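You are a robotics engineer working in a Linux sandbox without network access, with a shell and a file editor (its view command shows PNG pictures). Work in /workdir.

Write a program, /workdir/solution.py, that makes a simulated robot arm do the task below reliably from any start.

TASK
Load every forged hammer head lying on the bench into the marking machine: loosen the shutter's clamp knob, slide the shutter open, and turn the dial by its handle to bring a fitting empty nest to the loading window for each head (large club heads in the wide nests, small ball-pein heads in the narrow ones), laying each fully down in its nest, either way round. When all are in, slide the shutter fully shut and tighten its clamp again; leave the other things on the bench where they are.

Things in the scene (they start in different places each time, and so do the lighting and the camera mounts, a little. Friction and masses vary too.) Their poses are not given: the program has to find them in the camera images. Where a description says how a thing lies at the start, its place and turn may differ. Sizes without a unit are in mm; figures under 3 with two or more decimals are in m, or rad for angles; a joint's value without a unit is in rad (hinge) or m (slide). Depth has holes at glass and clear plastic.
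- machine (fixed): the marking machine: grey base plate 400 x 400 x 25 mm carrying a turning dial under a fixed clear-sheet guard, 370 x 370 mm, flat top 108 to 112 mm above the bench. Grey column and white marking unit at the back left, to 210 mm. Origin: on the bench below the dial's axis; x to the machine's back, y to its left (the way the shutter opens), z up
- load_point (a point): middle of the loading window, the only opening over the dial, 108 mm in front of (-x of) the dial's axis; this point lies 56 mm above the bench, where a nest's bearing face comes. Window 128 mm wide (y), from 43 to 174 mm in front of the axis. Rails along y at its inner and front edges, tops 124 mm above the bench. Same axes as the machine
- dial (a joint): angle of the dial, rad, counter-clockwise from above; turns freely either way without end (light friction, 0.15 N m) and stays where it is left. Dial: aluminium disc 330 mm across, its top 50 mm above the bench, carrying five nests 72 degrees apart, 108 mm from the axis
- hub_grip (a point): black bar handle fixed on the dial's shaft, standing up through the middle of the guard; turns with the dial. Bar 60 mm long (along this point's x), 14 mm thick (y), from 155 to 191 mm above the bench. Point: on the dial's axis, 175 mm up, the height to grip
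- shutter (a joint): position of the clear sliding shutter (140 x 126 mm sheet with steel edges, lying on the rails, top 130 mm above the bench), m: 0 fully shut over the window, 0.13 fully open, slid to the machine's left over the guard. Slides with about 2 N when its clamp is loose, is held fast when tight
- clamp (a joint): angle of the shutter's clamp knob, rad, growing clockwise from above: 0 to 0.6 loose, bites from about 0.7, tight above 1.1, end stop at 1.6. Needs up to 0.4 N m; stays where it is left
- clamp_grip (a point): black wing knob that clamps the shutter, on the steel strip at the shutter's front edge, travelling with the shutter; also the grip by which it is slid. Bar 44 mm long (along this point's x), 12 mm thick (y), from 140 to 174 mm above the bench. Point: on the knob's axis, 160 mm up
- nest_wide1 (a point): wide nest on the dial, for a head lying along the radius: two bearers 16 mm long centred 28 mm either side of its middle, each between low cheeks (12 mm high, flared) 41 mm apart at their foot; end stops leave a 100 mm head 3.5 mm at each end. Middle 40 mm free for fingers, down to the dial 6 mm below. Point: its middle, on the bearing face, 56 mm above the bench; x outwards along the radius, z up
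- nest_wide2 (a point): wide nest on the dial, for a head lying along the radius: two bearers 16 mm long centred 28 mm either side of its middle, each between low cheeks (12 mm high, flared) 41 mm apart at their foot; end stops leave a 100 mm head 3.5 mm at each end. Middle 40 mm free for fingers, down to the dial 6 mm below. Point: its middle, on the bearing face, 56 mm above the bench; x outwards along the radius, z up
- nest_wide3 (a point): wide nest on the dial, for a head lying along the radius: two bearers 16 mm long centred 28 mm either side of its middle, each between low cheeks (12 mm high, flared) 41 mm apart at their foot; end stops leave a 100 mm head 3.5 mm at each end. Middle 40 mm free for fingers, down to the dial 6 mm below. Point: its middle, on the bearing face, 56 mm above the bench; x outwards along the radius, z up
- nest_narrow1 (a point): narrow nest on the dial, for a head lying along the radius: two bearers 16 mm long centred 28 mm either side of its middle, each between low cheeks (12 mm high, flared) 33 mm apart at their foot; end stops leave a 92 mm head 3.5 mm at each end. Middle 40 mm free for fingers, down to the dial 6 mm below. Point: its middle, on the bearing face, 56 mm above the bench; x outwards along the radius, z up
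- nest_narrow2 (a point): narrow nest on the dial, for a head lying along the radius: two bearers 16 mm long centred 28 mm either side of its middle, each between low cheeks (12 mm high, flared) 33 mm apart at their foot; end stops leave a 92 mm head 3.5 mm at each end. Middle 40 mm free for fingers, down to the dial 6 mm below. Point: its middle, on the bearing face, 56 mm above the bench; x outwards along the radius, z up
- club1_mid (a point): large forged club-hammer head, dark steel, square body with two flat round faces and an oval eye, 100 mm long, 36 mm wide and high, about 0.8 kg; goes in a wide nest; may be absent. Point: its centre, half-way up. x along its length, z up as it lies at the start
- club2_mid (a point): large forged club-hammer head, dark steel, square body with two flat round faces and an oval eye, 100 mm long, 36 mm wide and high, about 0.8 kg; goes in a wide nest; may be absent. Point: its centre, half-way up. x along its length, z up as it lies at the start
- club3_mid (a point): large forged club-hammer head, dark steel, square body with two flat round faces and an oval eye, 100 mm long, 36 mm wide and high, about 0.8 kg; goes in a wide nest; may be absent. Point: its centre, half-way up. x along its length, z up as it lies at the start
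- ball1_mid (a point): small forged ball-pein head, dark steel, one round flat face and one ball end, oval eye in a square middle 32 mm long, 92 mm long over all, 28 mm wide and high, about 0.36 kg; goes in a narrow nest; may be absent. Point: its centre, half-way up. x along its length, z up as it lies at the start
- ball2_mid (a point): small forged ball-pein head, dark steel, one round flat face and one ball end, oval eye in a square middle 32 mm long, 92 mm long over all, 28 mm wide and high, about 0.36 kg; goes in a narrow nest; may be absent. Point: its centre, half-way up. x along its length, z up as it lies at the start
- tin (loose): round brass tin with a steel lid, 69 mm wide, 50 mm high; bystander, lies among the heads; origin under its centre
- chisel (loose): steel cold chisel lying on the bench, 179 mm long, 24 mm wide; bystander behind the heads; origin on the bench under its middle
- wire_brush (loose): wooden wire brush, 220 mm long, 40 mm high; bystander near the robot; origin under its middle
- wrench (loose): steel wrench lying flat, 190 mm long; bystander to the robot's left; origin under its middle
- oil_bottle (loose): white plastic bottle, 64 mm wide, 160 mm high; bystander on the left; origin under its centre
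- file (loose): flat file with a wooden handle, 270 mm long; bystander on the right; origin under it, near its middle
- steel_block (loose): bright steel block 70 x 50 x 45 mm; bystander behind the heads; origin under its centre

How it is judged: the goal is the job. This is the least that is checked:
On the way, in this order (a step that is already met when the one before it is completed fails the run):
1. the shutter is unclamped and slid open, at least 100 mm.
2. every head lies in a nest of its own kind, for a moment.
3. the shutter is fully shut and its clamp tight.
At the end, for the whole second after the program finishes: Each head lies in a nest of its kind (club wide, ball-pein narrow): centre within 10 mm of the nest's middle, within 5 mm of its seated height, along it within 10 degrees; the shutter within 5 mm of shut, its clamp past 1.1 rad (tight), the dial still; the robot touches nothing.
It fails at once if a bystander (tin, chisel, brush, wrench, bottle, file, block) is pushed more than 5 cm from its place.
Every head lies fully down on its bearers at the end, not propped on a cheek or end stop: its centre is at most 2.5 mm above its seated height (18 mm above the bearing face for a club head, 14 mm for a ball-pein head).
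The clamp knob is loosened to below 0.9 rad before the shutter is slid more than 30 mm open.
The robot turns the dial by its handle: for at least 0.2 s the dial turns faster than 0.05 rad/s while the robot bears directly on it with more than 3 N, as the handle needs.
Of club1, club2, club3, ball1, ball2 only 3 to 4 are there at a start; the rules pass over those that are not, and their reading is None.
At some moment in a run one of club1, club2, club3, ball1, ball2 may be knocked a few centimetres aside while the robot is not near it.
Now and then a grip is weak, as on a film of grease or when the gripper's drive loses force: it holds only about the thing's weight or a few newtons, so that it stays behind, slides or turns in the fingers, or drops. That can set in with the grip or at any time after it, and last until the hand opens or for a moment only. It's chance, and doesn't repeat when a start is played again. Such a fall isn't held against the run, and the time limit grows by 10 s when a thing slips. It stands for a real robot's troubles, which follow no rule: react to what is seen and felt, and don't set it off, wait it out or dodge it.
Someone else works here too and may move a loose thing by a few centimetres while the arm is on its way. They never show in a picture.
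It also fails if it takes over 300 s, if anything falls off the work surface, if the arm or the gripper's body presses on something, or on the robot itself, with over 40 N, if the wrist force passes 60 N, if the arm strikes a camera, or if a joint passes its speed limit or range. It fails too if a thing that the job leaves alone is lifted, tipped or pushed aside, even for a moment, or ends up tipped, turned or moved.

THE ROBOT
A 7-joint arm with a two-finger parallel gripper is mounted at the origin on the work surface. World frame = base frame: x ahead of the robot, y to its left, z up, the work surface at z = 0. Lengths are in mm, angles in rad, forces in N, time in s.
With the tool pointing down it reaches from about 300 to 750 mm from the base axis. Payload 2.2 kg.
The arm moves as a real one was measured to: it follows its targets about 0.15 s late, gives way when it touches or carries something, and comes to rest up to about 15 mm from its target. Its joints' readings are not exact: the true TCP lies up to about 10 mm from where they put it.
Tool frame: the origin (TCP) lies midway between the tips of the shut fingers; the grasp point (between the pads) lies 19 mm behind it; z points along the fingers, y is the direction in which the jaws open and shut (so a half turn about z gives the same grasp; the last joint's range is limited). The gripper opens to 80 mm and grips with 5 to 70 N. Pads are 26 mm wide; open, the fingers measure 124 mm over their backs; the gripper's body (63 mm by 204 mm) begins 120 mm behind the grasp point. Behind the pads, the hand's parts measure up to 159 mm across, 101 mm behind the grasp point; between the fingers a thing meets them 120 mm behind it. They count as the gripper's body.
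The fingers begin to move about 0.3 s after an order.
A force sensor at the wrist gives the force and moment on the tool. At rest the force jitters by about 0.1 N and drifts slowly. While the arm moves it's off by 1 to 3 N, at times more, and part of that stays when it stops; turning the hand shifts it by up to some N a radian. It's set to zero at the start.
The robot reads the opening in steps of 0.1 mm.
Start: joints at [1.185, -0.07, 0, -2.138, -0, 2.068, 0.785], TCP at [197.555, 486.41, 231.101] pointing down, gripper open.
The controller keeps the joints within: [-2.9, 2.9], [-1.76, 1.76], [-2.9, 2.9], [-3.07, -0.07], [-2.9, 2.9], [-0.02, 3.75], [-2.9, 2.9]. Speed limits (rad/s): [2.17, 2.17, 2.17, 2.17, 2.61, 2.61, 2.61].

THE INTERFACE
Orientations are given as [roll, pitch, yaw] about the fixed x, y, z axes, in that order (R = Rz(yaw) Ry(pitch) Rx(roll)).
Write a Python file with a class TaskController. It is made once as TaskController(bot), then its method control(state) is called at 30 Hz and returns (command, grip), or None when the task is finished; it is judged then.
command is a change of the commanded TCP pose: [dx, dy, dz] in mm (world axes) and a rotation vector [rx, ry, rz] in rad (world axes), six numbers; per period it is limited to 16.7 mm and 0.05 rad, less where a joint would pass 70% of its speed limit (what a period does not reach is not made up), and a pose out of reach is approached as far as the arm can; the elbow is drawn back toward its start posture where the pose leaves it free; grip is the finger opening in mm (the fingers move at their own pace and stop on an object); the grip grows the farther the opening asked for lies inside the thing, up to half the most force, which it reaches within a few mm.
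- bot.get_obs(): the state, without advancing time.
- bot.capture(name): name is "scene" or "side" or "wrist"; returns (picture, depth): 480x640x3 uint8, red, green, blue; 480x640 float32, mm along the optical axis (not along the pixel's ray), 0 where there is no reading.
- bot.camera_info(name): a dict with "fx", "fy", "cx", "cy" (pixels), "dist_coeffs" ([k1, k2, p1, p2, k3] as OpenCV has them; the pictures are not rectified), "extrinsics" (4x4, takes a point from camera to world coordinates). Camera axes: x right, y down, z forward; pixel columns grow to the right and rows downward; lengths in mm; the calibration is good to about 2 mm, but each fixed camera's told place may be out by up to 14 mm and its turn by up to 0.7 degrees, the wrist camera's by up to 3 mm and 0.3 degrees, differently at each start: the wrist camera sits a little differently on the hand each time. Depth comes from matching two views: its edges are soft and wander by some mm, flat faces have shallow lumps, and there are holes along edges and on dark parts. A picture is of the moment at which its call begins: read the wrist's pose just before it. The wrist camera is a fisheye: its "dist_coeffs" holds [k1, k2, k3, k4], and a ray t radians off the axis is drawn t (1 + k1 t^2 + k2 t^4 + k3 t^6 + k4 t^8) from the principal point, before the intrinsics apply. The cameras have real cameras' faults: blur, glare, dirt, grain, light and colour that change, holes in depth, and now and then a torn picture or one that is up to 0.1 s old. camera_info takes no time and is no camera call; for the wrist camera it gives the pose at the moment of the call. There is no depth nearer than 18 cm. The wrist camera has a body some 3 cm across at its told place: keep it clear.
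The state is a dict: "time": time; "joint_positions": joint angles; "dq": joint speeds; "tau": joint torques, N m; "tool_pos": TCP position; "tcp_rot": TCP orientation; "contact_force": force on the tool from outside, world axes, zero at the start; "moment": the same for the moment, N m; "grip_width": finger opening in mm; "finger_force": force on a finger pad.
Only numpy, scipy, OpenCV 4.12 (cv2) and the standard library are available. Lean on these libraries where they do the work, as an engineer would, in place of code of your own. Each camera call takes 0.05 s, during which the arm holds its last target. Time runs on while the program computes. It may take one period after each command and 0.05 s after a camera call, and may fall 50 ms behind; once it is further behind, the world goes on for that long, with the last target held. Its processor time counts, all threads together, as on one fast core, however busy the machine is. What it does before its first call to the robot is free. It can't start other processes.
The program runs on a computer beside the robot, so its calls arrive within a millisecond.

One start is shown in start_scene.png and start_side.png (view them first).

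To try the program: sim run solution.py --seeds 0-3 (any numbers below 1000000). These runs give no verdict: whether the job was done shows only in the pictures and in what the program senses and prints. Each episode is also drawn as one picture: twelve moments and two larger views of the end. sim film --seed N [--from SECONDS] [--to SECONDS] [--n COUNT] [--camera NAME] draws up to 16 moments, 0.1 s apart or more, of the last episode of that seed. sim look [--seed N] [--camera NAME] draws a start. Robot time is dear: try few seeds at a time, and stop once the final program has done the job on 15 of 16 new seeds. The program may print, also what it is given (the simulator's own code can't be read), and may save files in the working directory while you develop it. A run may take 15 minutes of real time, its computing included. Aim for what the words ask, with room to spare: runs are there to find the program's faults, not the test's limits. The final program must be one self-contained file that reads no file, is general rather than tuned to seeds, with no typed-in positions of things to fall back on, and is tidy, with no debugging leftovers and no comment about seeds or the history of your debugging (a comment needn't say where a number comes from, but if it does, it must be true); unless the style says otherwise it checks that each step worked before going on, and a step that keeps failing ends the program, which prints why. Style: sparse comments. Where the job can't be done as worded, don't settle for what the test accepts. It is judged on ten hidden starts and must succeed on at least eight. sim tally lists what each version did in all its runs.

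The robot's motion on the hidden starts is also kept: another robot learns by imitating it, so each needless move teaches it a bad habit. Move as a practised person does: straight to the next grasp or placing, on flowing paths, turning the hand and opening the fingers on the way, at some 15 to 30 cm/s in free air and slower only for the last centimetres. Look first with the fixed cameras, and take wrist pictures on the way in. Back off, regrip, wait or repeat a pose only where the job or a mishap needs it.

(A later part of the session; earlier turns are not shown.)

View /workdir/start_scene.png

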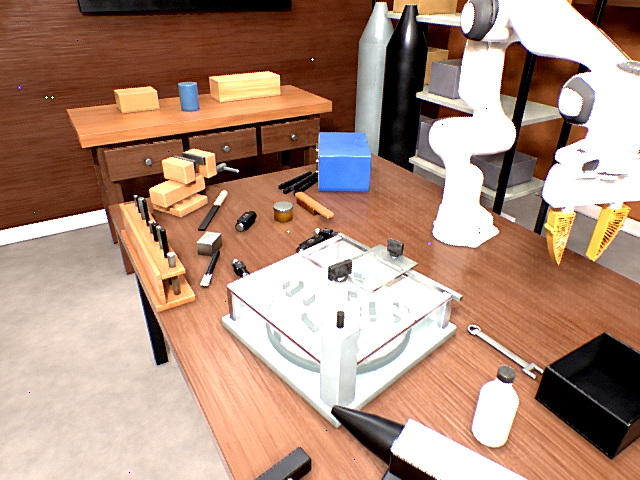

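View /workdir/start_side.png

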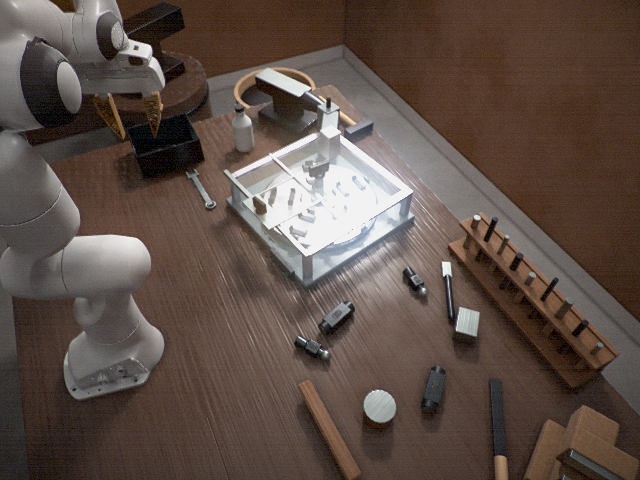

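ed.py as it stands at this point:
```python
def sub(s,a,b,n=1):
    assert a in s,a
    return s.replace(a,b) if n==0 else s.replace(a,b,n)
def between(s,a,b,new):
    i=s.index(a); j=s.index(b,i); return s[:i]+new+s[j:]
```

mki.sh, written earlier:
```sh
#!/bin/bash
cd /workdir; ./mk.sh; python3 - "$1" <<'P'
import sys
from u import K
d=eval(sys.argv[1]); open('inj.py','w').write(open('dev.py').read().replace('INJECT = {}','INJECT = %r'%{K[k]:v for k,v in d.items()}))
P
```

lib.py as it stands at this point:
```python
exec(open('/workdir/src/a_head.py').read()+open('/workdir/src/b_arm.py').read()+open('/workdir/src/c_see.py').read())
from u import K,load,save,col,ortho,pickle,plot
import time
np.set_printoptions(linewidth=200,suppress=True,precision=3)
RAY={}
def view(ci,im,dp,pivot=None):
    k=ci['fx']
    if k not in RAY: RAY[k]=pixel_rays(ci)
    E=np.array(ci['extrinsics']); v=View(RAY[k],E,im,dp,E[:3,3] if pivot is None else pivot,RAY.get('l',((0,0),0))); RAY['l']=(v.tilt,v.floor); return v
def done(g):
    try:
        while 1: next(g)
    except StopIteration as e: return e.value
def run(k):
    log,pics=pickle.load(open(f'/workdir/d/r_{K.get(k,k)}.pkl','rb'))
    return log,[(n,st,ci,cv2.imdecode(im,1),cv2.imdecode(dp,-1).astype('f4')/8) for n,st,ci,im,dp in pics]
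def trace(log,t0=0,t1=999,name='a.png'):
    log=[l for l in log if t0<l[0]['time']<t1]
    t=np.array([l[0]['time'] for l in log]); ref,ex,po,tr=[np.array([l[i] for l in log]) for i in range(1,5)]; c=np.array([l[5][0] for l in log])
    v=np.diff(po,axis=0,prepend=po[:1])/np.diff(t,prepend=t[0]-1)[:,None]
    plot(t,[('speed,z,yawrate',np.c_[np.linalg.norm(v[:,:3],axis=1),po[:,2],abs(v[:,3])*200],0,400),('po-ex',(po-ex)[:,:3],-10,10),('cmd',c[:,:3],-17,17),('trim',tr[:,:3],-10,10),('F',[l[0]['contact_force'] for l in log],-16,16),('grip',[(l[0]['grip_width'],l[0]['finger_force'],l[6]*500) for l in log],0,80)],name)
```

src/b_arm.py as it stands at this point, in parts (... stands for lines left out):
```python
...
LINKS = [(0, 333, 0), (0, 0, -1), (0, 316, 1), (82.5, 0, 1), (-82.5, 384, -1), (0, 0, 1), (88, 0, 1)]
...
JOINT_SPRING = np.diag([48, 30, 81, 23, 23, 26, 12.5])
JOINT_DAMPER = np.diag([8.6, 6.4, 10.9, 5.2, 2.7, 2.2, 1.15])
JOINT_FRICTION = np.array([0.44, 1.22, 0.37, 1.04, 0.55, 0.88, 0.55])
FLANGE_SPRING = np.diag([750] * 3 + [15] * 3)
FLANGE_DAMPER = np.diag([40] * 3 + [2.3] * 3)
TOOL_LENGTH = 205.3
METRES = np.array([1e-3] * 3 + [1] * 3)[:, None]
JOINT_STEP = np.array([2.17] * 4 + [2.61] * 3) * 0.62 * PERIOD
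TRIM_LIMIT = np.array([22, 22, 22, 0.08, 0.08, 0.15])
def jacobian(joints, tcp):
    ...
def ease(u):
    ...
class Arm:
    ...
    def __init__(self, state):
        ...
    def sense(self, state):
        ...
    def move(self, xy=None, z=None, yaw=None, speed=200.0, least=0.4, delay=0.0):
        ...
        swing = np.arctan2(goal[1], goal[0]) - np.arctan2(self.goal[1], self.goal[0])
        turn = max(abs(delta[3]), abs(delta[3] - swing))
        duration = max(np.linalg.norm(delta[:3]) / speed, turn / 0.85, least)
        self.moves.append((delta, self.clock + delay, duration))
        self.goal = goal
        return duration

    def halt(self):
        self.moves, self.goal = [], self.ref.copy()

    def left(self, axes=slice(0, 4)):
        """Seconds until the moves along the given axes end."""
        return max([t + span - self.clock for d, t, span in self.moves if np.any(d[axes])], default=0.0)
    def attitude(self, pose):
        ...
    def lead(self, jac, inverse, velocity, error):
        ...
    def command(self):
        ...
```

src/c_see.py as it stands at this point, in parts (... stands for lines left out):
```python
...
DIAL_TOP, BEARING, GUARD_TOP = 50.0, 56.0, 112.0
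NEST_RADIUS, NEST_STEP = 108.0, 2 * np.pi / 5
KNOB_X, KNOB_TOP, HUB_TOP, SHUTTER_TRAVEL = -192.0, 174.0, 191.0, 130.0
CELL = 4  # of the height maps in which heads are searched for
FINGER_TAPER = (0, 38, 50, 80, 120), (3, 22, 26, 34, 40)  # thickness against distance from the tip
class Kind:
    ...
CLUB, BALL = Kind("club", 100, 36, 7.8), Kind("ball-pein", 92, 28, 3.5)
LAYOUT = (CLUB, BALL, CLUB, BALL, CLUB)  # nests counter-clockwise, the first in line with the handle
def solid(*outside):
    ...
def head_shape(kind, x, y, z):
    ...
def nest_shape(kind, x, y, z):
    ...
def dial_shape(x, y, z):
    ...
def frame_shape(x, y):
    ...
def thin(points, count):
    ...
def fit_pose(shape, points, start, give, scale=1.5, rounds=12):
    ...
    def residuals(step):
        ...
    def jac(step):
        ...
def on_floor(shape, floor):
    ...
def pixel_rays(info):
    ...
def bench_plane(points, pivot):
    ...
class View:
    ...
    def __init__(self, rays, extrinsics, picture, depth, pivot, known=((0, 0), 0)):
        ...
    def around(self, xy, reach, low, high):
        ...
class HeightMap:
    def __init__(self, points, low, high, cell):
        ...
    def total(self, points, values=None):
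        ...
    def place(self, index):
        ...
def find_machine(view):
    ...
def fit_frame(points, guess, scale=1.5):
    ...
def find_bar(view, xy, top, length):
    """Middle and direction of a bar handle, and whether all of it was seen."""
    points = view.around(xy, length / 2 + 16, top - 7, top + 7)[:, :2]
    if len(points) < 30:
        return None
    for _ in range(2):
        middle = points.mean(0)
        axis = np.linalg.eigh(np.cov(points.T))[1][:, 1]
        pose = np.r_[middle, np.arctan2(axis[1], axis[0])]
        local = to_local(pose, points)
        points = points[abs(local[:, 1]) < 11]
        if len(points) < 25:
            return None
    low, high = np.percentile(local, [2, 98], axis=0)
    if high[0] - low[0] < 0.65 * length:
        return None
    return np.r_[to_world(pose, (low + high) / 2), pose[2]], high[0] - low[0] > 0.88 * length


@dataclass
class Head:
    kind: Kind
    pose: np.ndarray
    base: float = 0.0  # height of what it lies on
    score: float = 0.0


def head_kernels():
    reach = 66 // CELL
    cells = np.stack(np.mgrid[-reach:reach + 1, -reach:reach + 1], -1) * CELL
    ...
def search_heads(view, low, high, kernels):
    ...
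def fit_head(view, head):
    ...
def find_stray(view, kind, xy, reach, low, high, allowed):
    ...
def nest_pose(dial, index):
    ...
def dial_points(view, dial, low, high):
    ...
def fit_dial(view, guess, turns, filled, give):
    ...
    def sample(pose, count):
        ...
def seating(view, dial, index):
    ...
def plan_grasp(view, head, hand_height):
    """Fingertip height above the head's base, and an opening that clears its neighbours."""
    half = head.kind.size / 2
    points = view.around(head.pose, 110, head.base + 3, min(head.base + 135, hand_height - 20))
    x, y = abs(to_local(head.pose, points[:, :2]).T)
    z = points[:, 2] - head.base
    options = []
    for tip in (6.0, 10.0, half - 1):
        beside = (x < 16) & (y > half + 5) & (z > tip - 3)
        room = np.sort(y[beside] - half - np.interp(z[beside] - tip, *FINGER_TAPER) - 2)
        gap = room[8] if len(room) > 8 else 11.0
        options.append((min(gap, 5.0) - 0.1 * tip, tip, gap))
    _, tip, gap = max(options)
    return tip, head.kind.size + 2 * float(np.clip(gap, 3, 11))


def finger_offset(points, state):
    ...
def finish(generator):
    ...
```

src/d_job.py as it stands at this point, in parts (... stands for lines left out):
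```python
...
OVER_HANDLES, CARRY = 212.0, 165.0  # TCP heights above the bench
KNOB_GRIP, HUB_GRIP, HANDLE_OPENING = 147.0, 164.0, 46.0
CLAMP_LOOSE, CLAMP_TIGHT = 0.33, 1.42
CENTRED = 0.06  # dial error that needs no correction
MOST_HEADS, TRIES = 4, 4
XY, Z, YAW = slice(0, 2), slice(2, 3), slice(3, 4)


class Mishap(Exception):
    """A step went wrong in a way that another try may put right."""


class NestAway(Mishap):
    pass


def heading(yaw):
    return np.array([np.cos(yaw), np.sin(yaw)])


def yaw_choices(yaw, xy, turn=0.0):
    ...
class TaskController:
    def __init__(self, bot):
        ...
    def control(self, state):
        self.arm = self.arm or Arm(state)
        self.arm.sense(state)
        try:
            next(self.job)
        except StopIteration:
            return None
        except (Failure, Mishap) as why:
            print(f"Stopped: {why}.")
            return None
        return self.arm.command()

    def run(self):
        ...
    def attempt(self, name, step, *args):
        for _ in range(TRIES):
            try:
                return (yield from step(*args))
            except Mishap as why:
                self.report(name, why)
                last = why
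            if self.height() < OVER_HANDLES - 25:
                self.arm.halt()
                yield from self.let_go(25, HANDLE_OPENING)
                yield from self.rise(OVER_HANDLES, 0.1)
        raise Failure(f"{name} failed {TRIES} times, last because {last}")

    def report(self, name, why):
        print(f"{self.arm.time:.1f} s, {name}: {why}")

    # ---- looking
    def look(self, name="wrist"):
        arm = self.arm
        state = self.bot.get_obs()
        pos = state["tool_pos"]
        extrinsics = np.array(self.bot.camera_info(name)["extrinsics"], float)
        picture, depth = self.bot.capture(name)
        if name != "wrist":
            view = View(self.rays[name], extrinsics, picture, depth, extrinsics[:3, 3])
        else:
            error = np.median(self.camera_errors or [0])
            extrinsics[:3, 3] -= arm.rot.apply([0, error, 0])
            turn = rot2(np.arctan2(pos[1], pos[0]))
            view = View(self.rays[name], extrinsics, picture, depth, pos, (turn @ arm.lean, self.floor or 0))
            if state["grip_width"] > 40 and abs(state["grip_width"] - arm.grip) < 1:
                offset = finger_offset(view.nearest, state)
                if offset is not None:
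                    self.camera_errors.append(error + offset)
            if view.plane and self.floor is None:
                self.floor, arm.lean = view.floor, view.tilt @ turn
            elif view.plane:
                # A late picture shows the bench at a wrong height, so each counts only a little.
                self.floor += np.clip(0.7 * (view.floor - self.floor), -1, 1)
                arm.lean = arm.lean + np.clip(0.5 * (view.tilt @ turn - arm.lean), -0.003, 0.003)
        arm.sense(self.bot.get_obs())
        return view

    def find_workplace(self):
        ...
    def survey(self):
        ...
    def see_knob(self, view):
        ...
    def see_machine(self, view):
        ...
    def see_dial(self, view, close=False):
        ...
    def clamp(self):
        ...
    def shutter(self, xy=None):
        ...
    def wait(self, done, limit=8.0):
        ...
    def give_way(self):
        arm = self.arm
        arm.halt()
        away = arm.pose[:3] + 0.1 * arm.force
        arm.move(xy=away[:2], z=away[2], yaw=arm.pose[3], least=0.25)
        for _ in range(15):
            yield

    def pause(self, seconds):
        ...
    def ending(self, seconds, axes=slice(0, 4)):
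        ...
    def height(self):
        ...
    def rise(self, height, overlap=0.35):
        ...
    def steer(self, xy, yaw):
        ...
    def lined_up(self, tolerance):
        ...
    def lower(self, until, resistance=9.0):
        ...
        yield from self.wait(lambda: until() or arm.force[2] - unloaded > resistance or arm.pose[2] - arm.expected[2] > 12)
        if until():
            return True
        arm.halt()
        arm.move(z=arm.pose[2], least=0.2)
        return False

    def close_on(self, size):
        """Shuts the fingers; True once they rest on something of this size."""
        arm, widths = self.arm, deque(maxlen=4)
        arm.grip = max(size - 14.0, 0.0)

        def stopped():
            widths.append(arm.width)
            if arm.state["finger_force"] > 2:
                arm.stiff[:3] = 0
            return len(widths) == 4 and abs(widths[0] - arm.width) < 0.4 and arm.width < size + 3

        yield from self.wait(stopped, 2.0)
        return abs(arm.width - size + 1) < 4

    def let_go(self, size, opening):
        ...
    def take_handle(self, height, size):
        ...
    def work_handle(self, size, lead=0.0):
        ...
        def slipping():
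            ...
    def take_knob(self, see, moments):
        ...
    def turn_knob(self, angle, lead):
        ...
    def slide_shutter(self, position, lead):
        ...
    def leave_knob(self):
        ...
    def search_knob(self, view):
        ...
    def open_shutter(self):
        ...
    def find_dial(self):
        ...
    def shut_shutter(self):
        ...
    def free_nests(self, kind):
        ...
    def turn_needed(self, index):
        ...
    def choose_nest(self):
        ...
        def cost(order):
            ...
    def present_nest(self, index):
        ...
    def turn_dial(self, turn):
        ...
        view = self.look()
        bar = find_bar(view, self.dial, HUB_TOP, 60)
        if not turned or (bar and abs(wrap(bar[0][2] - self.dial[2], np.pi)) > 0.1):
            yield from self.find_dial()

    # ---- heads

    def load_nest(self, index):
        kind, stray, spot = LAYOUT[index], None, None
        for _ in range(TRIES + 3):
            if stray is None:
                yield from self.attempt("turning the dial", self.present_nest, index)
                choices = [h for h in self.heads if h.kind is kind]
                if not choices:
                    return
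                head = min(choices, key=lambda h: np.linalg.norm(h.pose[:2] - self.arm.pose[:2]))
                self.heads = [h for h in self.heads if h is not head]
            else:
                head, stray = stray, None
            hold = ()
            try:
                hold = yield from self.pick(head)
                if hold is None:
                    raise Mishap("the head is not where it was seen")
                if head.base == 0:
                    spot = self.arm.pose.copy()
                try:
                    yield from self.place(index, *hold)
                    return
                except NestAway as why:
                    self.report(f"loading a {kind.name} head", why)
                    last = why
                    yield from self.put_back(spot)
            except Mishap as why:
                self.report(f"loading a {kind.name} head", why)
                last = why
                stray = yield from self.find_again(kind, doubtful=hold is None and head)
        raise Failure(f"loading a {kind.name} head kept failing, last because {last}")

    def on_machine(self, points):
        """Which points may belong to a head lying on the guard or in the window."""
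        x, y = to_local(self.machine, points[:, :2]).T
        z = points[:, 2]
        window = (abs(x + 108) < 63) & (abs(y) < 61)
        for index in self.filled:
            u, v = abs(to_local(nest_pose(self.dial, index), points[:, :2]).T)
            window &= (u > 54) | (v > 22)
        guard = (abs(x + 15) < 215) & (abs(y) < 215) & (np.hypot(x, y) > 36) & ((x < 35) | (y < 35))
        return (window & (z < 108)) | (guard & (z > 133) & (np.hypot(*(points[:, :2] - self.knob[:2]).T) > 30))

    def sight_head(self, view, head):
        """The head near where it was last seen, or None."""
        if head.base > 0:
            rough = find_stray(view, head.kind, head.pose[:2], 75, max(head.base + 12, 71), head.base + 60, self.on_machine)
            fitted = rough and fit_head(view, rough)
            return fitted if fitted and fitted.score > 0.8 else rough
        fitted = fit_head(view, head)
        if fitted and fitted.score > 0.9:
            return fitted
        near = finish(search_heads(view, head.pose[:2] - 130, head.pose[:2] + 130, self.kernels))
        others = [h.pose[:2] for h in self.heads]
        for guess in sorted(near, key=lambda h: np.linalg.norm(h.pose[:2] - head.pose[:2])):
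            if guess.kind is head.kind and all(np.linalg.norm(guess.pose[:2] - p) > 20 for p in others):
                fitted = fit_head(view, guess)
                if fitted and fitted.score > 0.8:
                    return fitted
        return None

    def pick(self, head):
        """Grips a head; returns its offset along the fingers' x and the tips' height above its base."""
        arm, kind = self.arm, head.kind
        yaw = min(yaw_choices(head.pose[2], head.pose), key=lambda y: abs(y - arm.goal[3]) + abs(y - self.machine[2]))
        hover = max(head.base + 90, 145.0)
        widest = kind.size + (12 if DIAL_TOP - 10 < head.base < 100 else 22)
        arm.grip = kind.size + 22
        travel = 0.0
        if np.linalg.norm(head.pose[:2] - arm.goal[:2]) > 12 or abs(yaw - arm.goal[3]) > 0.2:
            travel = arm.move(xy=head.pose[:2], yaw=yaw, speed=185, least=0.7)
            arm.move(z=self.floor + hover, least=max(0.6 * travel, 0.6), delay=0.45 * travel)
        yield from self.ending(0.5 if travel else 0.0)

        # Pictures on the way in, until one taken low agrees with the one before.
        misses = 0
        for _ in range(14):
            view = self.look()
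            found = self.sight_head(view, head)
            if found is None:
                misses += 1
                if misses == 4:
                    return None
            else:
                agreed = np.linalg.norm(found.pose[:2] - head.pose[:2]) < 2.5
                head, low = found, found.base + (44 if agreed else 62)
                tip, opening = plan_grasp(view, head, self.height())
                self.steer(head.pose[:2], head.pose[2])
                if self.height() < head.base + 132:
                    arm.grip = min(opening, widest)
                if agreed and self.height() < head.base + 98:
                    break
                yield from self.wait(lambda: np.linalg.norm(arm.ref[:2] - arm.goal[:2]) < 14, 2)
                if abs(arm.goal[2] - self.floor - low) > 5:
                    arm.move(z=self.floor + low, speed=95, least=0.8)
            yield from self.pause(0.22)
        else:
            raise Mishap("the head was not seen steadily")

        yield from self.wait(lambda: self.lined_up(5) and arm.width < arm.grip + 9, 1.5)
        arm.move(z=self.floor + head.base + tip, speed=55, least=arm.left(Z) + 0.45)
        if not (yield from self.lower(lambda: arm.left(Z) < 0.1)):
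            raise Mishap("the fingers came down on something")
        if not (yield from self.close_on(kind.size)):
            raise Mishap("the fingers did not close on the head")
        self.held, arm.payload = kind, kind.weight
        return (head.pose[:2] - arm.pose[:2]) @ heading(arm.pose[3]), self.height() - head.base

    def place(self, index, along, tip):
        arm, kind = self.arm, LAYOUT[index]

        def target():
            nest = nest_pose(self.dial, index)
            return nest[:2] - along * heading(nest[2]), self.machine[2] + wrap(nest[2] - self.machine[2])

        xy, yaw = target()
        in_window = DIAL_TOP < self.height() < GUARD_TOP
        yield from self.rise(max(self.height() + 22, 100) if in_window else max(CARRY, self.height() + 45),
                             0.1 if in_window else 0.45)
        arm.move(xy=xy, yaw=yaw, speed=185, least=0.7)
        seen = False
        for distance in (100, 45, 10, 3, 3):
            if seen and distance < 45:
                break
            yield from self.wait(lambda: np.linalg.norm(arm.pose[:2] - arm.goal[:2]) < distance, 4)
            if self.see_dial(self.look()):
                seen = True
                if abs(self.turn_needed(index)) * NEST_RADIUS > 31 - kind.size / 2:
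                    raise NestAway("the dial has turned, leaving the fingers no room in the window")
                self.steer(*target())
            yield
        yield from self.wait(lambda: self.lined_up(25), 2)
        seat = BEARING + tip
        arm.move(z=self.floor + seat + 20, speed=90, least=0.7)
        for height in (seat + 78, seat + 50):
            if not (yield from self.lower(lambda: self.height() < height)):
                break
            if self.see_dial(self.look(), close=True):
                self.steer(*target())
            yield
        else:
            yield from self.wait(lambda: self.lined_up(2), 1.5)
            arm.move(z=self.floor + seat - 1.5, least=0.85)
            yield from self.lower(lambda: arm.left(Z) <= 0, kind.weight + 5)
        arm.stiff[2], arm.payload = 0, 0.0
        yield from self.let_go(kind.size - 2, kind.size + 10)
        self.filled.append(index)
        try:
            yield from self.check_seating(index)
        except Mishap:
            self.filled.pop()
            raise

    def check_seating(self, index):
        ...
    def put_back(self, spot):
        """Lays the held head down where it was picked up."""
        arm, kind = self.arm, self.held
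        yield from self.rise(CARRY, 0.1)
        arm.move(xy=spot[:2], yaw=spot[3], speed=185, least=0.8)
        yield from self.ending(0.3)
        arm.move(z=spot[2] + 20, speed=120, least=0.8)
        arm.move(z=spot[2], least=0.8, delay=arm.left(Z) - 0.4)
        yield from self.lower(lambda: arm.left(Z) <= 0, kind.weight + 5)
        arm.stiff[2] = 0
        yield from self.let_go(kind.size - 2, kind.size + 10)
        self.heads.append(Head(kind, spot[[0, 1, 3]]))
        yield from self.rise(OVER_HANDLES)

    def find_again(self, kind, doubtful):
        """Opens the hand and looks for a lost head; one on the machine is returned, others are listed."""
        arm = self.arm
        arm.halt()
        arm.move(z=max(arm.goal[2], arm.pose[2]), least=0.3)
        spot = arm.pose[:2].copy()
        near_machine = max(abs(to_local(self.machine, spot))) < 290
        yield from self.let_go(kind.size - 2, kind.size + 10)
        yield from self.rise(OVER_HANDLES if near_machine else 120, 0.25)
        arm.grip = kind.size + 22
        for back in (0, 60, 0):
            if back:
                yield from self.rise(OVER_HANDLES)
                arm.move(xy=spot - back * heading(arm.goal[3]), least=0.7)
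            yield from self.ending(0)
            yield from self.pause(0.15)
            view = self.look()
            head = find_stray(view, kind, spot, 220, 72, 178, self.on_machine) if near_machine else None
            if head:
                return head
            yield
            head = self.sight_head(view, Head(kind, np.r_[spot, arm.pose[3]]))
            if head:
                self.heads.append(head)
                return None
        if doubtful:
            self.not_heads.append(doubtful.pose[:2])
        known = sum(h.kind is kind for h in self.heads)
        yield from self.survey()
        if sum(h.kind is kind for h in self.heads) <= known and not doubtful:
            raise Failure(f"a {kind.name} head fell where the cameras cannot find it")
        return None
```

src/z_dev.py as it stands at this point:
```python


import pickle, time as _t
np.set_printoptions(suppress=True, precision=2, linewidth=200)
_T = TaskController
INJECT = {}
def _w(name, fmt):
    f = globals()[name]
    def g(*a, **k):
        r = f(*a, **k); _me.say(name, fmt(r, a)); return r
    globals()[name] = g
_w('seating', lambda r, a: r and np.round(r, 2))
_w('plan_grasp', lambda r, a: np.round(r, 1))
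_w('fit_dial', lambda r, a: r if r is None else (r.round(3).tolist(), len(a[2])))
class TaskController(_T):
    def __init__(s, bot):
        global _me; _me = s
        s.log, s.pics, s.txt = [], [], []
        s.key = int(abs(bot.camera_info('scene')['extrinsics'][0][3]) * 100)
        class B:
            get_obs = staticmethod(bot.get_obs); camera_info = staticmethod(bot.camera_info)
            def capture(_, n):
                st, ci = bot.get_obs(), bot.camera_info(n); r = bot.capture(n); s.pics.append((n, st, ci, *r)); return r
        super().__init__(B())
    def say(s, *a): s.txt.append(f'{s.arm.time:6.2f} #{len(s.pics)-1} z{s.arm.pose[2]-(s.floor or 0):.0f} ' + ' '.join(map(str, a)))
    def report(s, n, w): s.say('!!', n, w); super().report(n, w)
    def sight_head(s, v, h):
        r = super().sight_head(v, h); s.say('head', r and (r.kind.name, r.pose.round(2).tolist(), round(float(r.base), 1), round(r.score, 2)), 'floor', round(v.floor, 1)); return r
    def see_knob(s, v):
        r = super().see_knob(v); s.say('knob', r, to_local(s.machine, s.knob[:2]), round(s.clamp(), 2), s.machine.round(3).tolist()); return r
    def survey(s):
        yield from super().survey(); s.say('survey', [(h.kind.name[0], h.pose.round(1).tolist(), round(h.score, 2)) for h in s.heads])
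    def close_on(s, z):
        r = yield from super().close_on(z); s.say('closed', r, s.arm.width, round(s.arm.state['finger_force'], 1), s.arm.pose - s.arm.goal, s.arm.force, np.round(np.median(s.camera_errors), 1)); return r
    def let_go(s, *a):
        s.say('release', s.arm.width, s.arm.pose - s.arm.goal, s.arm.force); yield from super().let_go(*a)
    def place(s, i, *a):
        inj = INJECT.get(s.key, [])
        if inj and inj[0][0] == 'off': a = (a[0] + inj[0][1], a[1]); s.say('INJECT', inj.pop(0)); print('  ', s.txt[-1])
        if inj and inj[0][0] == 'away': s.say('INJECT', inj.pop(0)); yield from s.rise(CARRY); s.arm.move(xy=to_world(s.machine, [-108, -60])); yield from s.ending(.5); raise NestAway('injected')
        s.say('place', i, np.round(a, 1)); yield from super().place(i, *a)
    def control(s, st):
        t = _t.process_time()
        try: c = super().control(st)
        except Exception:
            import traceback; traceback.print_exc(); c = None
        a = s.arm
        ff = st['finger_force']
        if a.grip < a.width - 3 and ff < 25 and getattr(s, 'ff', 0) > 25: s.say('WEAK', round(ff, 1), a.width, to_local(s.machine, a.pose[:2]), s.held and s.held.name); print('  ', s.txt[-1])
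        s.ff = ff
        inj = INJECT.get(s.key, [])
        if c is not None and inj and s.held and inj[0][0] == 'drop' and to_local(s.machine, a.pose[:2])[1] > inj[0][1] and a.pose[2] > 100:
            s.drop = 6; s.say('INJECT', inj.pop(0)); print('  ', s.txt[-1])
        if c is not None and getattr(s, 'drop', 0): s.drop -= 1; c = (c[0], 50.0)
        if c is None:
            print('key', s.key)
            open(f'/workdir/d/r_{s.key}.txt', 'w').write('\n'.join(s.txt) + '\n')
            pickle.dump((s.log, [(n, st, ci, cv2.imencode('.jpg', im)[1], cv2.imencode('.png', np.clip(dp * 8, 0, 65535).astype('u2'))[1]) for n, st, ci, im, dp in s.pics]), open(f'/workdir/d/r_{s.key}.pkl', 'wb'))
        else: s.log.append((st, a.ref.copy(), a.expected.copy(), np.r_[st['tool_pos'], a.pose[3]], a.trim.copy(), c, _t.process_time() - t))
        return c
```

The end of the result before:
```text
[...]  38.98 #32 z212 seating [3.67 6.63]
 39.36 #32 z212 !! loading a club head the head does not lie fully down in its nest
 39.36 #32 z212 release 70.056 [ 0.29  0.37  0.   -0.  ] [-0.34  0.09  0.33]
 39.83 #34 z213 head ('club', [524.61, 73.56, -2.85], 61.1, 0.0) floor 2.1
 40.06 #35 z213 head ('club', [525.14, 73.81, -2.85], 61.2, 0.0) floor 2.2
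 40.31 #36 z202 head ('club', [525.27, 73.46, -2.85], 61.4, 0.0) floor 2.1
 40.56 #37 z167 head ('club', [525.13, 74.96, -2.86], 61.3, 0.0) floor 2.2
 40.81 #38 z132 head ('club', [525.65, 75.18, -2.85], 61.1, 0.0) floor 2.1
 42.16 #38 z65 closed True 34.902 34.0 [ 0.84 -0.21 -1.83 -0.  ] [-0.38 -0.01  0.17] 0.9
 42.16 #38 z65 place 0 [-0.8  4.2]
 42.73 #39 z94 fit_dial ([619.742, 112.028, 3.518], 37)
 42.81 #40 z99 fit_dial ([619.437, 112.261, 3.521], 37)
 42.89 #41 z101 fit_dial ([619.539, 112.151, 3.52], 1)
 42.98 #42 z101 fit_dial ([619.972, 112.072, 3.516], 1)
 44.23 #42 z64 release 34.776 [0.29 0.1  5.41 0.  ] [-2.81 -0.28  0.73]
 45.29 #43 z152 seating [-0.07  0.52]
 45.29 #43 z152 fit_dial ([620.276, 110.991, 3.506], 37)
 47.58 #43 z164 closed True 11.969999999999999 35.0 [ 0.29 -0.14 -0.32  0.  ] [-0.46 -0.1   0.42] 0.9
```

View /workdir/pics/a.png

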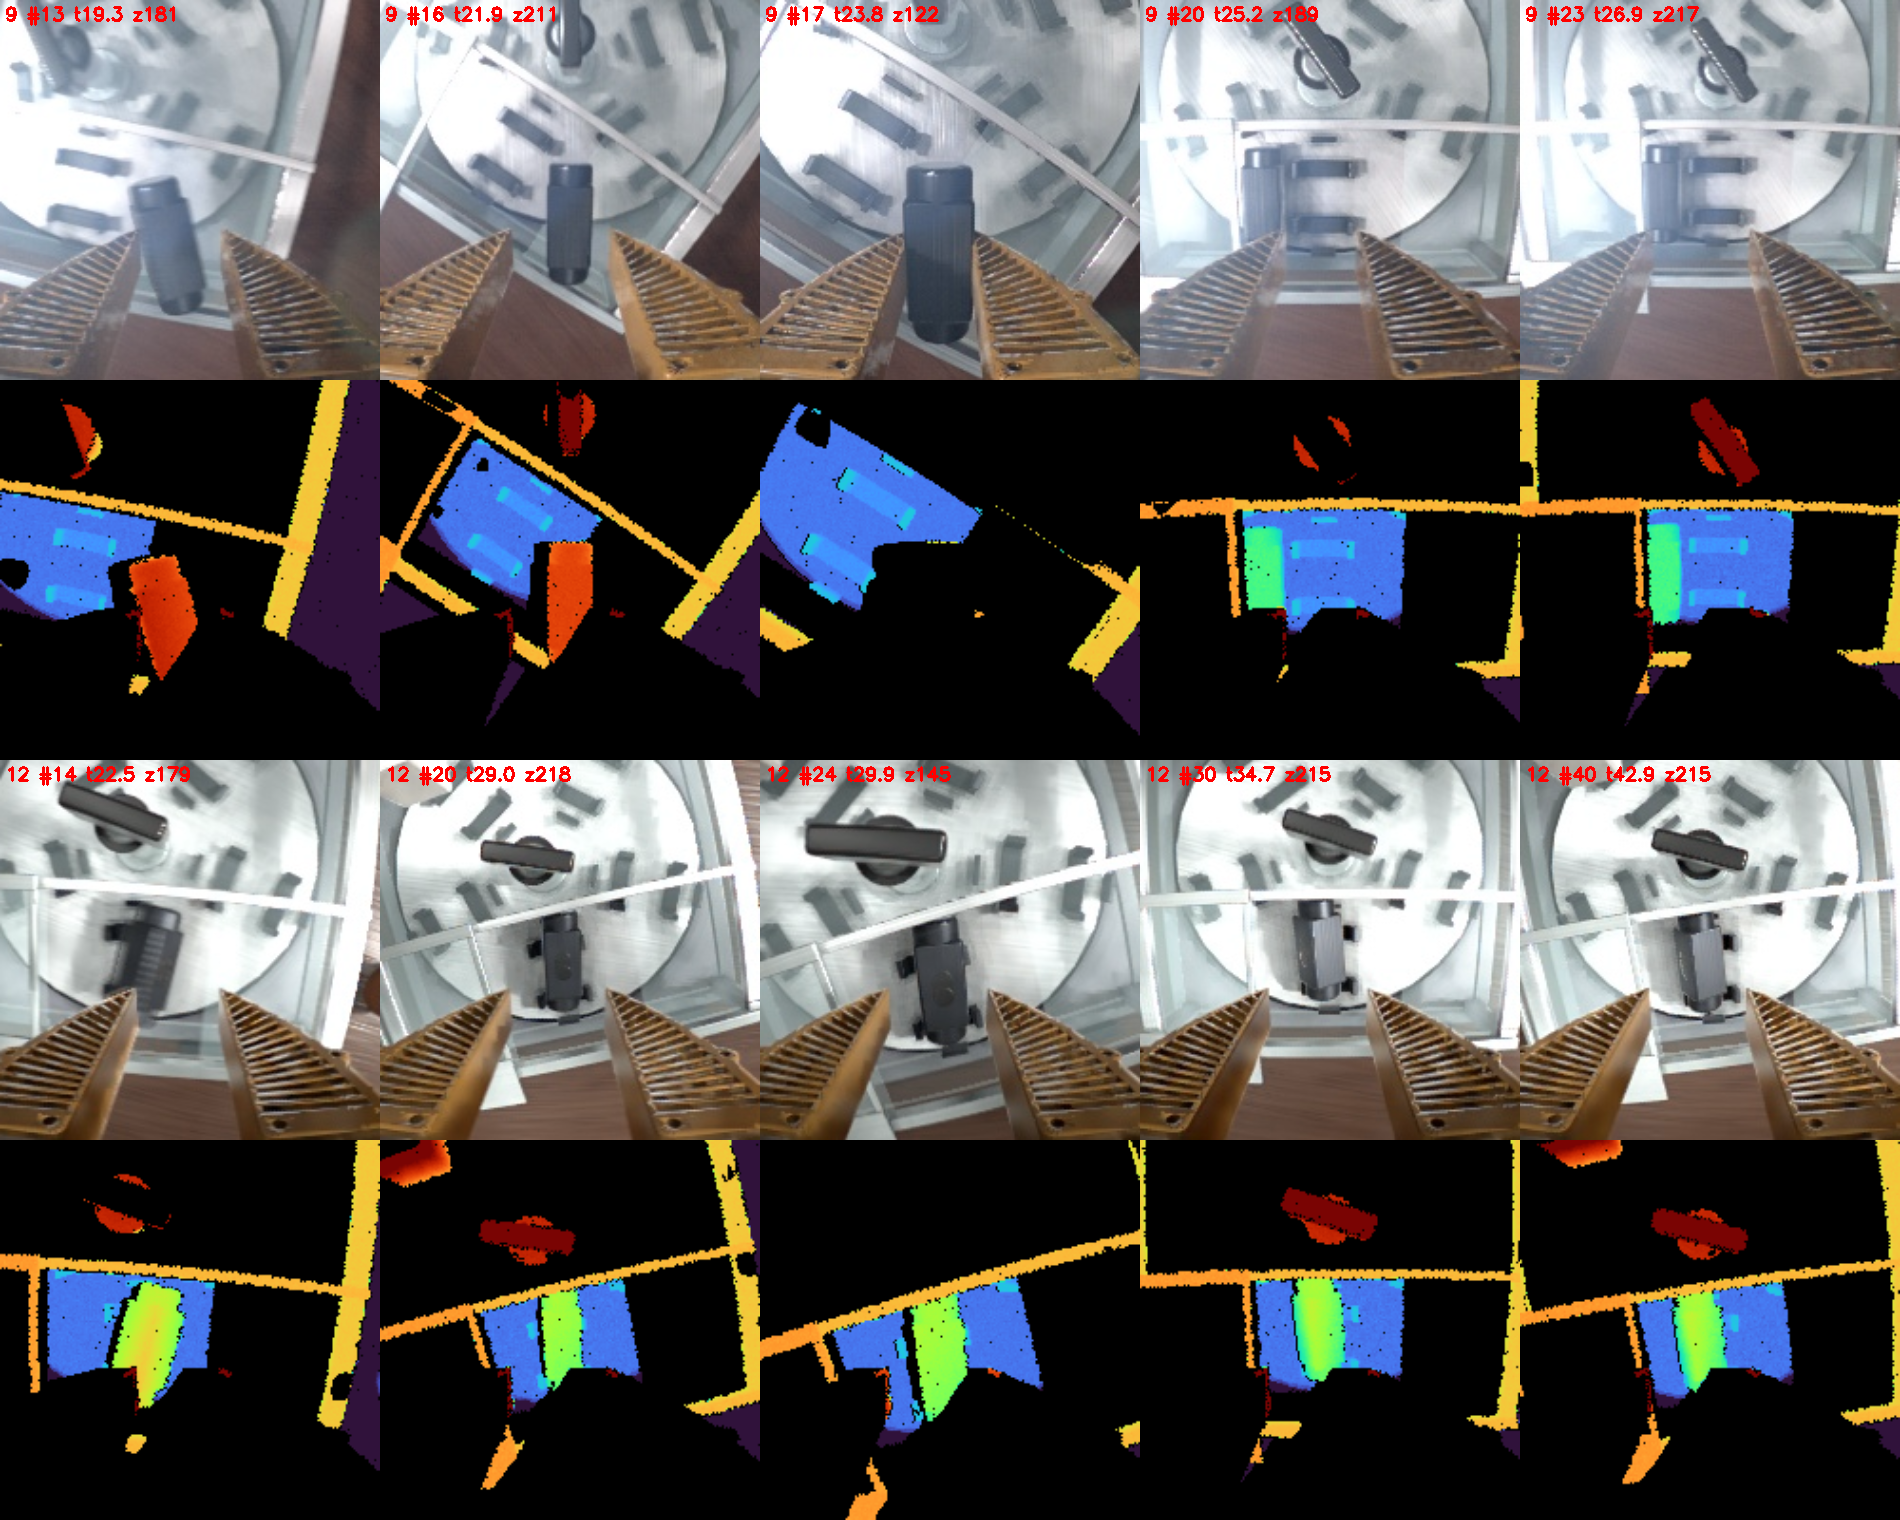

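```bash
cd /workdir; python3 - <<'E'
from ed import *
s=open('src/b_arm.py').read()
s=between(s,"    def halt(self):","    def left(",'''    def halt(self):
        """Drops all moves and takes the target back to where the hand is."""
        self.moves = []
        self.goal, self.ref, self.expected = self.pose.copy(), self.pose.copy(), self.pose.copy()
        self.history.clear()
        self.error[:] = 0

''')
open('src/b_arm.py','w').write(s)

s=open('src/c_see.py').read()
s=sub(s,'''    z = points[:, 2] - head.base
    options''','''    z = points[:, 2] - head.base
    own = (x < 16) & (y < 1.5 * half) & (z > half)
    if head.base > 0 and own.sum() > 30:
        half = max(half, np.percentile(y[own], 97))  # it may lie rolled onto an edge
    options''')
s=sub(s,"(6.0, 10.0, half - 1)","(6.0, 10.0, head.kind.size / 2 - 1)")
s=sub(s,"    return tip, head.kind.size + 2 * float(np.clip(gap, 3, 11))","    return tip, 2 * float(half + np.clip(gap, 3, 6 if head.in_window else 11))")
s=sub(s,"    score: float = 0.0\n","""    score: float = 0.0

    @property
    def in_window(self):
        return 0 < self.base < 90
""")
open('src/c_see.py','w').write(s)

s=open('src/d_job.py').read()
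s=sub(s,"class NestAway(Mishap):\n    pass\n",'class NoWayIn(Mishap):\n    """The held head cannot go into its nest as things stand."""\n')
s=sub(s,"NestAway","NoWayIn",0)
s=between(s,"        arm = self.arm\n        arm.halt()\n        away","        for _ in range(15)",'''        self.arm.halt()
        away = self.arm.pose[:3] + 0.1 * self.arm.force
        self.arm.move(xy=away[:2], z=away[2], least=0.2)
''')
s=sub(s,"        arm.halt()\n        arm.move(z=arm.pose[2], least=0.2)\n","        arm.halt()\n")
s=sub(s,"        arm.halt()\n        arm.move(xy=arm.pose[:2], yaw=arm.pose[3])\n","        arm.halt()\n")
s=sub(s,"    def close_on(self, size):","    def close_on(self, size, slack=3.0):")
s=sub(s,"arm.width < size + 3\n","arm.width < size + slack\n")
s=sub(s,"        return abs(arm.width - size + 1) < 4\n","        return -5 < arm.width - size < slack\n")
s=between(s,"    def load_nest","    def on_machine",'''    def load_nest(self, index):
        kind, stray, spot = LAYOUT[index], None, None
        for _ in range(TRIES + 3):
            head, stray = stray, None
            if head is None:
                yield from self.attempt("turning the dial", self.present_nest, index)
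                choices = [h for h in self.heads if h.kind is kind]
                if not choices:
                    return
                head = min(choices, key=lambda h: np.linalg.norm(h.pose[:2] - self.machine[:2]))
                self.heads = [h for h in self.heads if h is not head]
            try:
                grasp = yield from (self.reach_stray(head) if head.base else self.reach_head(head))
                if grasp is None:
                    raise Mishap("the head is not where it was seen")
                hold = yield from self.grip_head(*grasp)
                spot = spot if head.base else self.arm.pose.copy()
                try:
                    return (yield from self.place(index, *hold))
                except NoWayIn as why:
                    last = self.report(f"loading a {kind.name} head", why)
                    yield from self.put_back(spot)
            except Mishap as why:
                last = self.report(f"loading a {kind.name} head", why)
                stray = yield from self.attempt("looking for the head", self.find_again, head, spot is not None)
        raise Failure(f"loading a {kind.name} head kept failing, last because {last}")

''')
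s=sub(s,'''                self.report(name, why)
                last = why
''','''                last = self.report(name, why)
''')
s=sub(s,'{name}: {why}")\n','{name}: {why}")\n        return why\n')
s=between(s,"        if head.base > 0:\n            rough","        fitted = fit_head(view, head)","")
s=between(s,"    def pick(","        # Pictures on the way",'''    def grasp_yaw(self, head):
        return min(yaw_choices(head.pose[2], head.pose),
                   key=lambda y: abs(y - self.arm.goal[3]) + abs(y - self.machine[2]))

    def reach_head(self, head):
        """Brings the open fingers over a head on the bench; returns it and the tip height to grip at."""
        arm, yaw = self.arm, self.grasp_yaw(head)
        arm.grip = head.kind.size + 22
        if np.linalg.norm(head.pose[:2] - arm.goal[:2]) > 12 or abs(yaw - arm.goal[3]) > 0.2:
            travel = arm.move(xy=head.pose[:2], yaw=yaw, speed=185, least=0.7)
            arm.move(z=self.floor + 145, least=max(0.6 * travel, 0.6), delay=0.45 * travel)
            yield from self.ending(0.5)

''')
s=between(s,"        misses = 0\n","    def place(",'''        misses = 0
        for _ in range(14):
            view = self.look()
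            found = self.sight_head(view, head)
            if found is None:
                misses += 1
                if misses == 4:
                    return None
            else:
                agreed, head = np.linalg.norm(found.pose[:2] - head.pose[:2]) < 2.5, found
                self.steer(head.pose[:2], head.pose[2])
                if self.height() < 132:
                    tip, arm.grip = plan_grasp(view, head, self.height())
                    if agreed and self.height() < 98:
                        return head, tip
                yield from self.wait(lambda: np.linalg.norm(arm.ref[:2] - arm.goal[:2]) < 14, 2)
                low = self.floor + (44 if agreed else 62)
                if abs(arm.goal[2] - low) > 5:
                    arm.move(z=low, speed=95, least=0.8)
            yield from self.pause(0.22)
        raise Mishap("the head was not seen steadily")

    def reach_stray(self, head):
        """The same for a head that fell or sits askew on the machine."""
        arm = self.arm
        x, y = to_local(self.machine, head.pose[:2])
        if head.in_window and abs(y) > 12:
            turn = np.arctan2(y, -x)
            yield from self.turn_dial(turn)
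            head.pose = np.r_[to_world(self.machine, rot2(turn) @ [x, y]), head.pose[2] + turn]
        yield from self.rise(OVER_HANDLES)
        yaw, arm.grip = self.grasp_yaw(head), 66.0
        arm.move(xy=head.pose[:2] - 30 * heading(yaw), yaw=yaw, speed=150, least=0.6)
        yield from self.ending(0)
        yield from self.pause(0.3)
        view = self.look()
        self.see_dial(view)
        rough = find_stray(view, head.kind, head.pose[:2], 80, 72, 178, self.on_machine)
        if rough is None:
            return None
        fitted = fit_head(view, rough)
        head = fitted if fitted and fitted.score > 0.9 else rough
        tip, arm.grip = plan_grasp(view, head, self.height())
        self.steer(head.pose[:2], head.pose[2])
        yield from self.ending(0.1)
        arm.move(z=self.floor + head.base + 35, speed=70, least=0.8)
        if not (yield from self.lower(lambda: arm.left(Z) < 0.3)):
            raise Mishap("the fingers came down on something")
        return head, tip

    def grip_head(self, head, tip):
        """Returns the head's offset along the hand's x and the height of the tips above its base."""
        arm, kind = self.arm, head.kind
        yield from self.wait(lambda: self.lined_up(5) and arm.width < arm.grip + 9, 1.5)
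        arm.move(z=self.floor + head.base + tip, speed=55, least=max(arm.left(Z) + 0.45, 0.7))
        if not (yield from self.lower(lambda: arm.left(Z) < 0.1)):
            raise Mishap("the fingers came down on something")
        if not (yield from self.close_on(kind.size, 0.45 * kind.size if head.base else 4)):
            raise Mishap("the fingers did not close on the head")
        self.held, arm.payload = kind, kind.weight
        return (head.pose[:2] - arm.pose[:2]) @ heading(arm.pose[3]), self.height() - head.base

''')
s=sub(s,'''            nest = nest_pose(self.dial, index)
            return nest''','''            if abs(self.turn_needed(index)) * NEST_RADIUS > 31 - kind.size / 2:
                raise NoWayIn("the nest is too far to the side of the window")
            nest = nest_pose(self.dial, index)
            return nest''')
s=between(s,"                if abs(self.turn_needed(index)) * NEST_RADIUS > 31 - kind.size / 2:\n                    raise NoWayIn(\"the dial","                self.steer(*target())","")
s=between(s,"        for height in (seat + 78","        arm.stiff[2], arm.payload",'''        for height in (seat + 78, seat + 50):
            if not (yield from self.lower(lambda: self.height() < height, kind.weight + 5)):
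                raise NoWayIn("the head met something on its way in")
            if self.see_dial(self.look(), close=True):
                self.steer(*target())
            yield
        if (yield from self.lower(lambda: self.lined_up(2) or arm.left() <= 0, kind.weight + 5)):
            yield from self.wait(lambda: self.lined_up(2), 1.0)
            arm.move(z=self.floor + seat - 1.5, least=0.85)
            yield from self.lower(lambda: arm.left(Z) <= 0, kind.weight + 5)
''')
s=sub(s,"let_go(kind.size - 2, kind.size + 10)\n        self.filled","let_go(arm.width, arm.width + 12)\n        self.filled")
s=sub(s,"let_go(kind.size - 2, kind.size + 10)\n        self.heads","let_go(arm.width, arm.width + 12)\n        self.heads")
s=between(s,"    def find_again","        yield from self.rise(OVER_HANDLES if near",'''    def find_again(self, lost, handled):
        """Opens the hand and looks for a lost head; one on the machine is returned, others are listed."""
        arm, kind = self.arm, lost.kind
        spot = arm.pose[:2].copy()
        near_machine = max(abs(to_local(self.machine, spot))) < 290
        arm.move(xy=spot, z=max(arm.ref[2], arm.pose[2]), least=max(arm.left(), 0.4))
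        yield from self.let_go(kind.size, max(arm.grip, kind.size + 10))
''')
s=between(s,"        if doubtful:","ZZ" if 0 else "        known =","        if not handled:\n            self.not_heads.append(lost.pose[:2])\n")
s=sub(s,"<= known and not doubtful:","<= known and handled:")
s=sub(s,"        arm.move(xy=spot, z=max(arm.ref[2], arm.pose[2]), least=max(arm.left(), 0.4))\n","        arm.brake()\n")
s=sub(s,"                self.arm.halt()\n                yield from self.let_go(25","                self.arm.brake()\n                yield from self.let_go(25")
open('src/d_job.py','w').write(s)
s=open('src/b_arm.py').read()
s=sub(s,"    def halt(self):",'''    def brake(self):
        """Drops all moves; the hand runs out to its present target."""
        self.moves, self.goal = [], self.ref.copy()

    def halt(self):''')
open('src/b_arm.py','w').write(s)
s=open('src/z_dev.py').read()
s=s.replace("NestAway","NoWayIn").replace("super().report(n, w)","return super().report(n, w)").replace("def close_on(s, z):","def close_on(s, *z):").replace("close_on(z)","close_on(*z)").replace("_w('seating'","_w('find_stray', lambda r, a: r and (r.pose.round(2).tolist(), round(float(r.base), 1)))\n_w('seating'")
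open('src/z_dev.py','w').write(s)
E
./mki.sh "{9:[('drop',-260),('off',7),('drop',-70)],12:[('drop',-170),('drop',-15),('off',6)],13:[('drop',-120),('drop',-300),('drop',-40)]}"; sim run inj.py --seeds 9-9; sim run inj.py --seeds 12-13
```

```text
seed 9: ran (97.46 s, 0.49 s of it while the program computed)
  peaks (forces smoothed over 0.04 s; joint_speed as a share of its limit): {'wrist_N': 17.02, 'joint_speed': 0.57}; upsets: ['club3 knocked at 43.2 s', 'club1 was moved 22 mm at 66.2 s']
  printed:
        18.81 #12 z165 INJECT ('drop', -260)
        19.14 #12 z165 WEAK 8.1 35.532000000000004 [ -99.01 -155.66] club
    19.6 s, loading a club head: the head slipped out of the fingers
        24.89 #15 z119 INJECT ('off', 7)
        25.51 #16 z150 INJECT ('drop', -70)
        25.82 #17 z166 WEAK 10.7 35.784000000000006 [-119.84  -31.08] club
    26.3 s, loading a club head: the head slipped out of the fingers
    35.6 s, loading a club head: the nest is too far to the side of the window
    Done: 3 heads loaded, shutter shut and clamped.
    key 107945
seed 9 drawn, picture: /workdir/pics/film_52_9.png
1 run
seed 12: ran (72.22 s, 0.5 s of it while the program computed)
  peaks (forces smoothed over 0.04 s; joint_speed as a share of its limit): {'wrist_N': 20.19, 'joint_speed': 0.55}; upsets: ['club2 knocked at 16.7 s']
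  printed:
        21.97 #12 z167 INJECT ('drop', -170)
        22.32 #13 z168 WEAK 0.0 36.540000000000006 [-103.98  -71.28] club
    22.7 s, loading a club head: the head slipped out of the fingers
        28.20 #18 z99 INJECT ('drop', -15)
        28.53 #20 z100 WEAK 6.6 37.17 [-94.67   7.78] club
    29.2 s, loading a club head: the head slipped out of the fingers
        34.60 #22 z69 INJECT ('off', 6)
    39.1 s, loading a club head: the head does not lie fully down in its nest
    46.9 s, loading a club head: the head does not lie fully down in its nest
    54.7 s, loading a club head: the head does not lie fully down in its nest
    62.5 s, loading a club head: the head does not lie fully down in its nest
    70.3 s, loading a club head: the head does not lie fully down in its nest
    Stopped: loading a club head kept failing, last because the head does not lie fully down in its nest.
    key 108184
seed 13: ran (71.68 s, 0.42 s of it while the program computed)
  peaks (forces smoothed over 0.04 s; joint_speed as a share of its limit): {'wrist_N': 14.4, 'joint_speed': 0.56}; upsets: ['club2 was moved 32 mm at 14.8 s', 'club2 knocked at 53.3 s']
  printed:
        19.44 #12 z167 INJECT ('drop', -120)
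        19.48 #12 z167 INJECT ('drop', -300)
        19.81 #14 z168 WEAK 18.2 29.357999999999997 [-114.03  -32.4 ] ball-pein
        19.81 #14 z168 INJECT ('drop', -40)
    20.7 s, loading a ball-pein head: the head slipped out of the fingers
    Done: 3 heads loaded, shutter shut and clamped.
    key 109713
seed 12 drawn, picture: /workdir/pics/film_54_12.png
seed 13 drawn, picture: /workdir/pics/film_54_13.png
2 run
```

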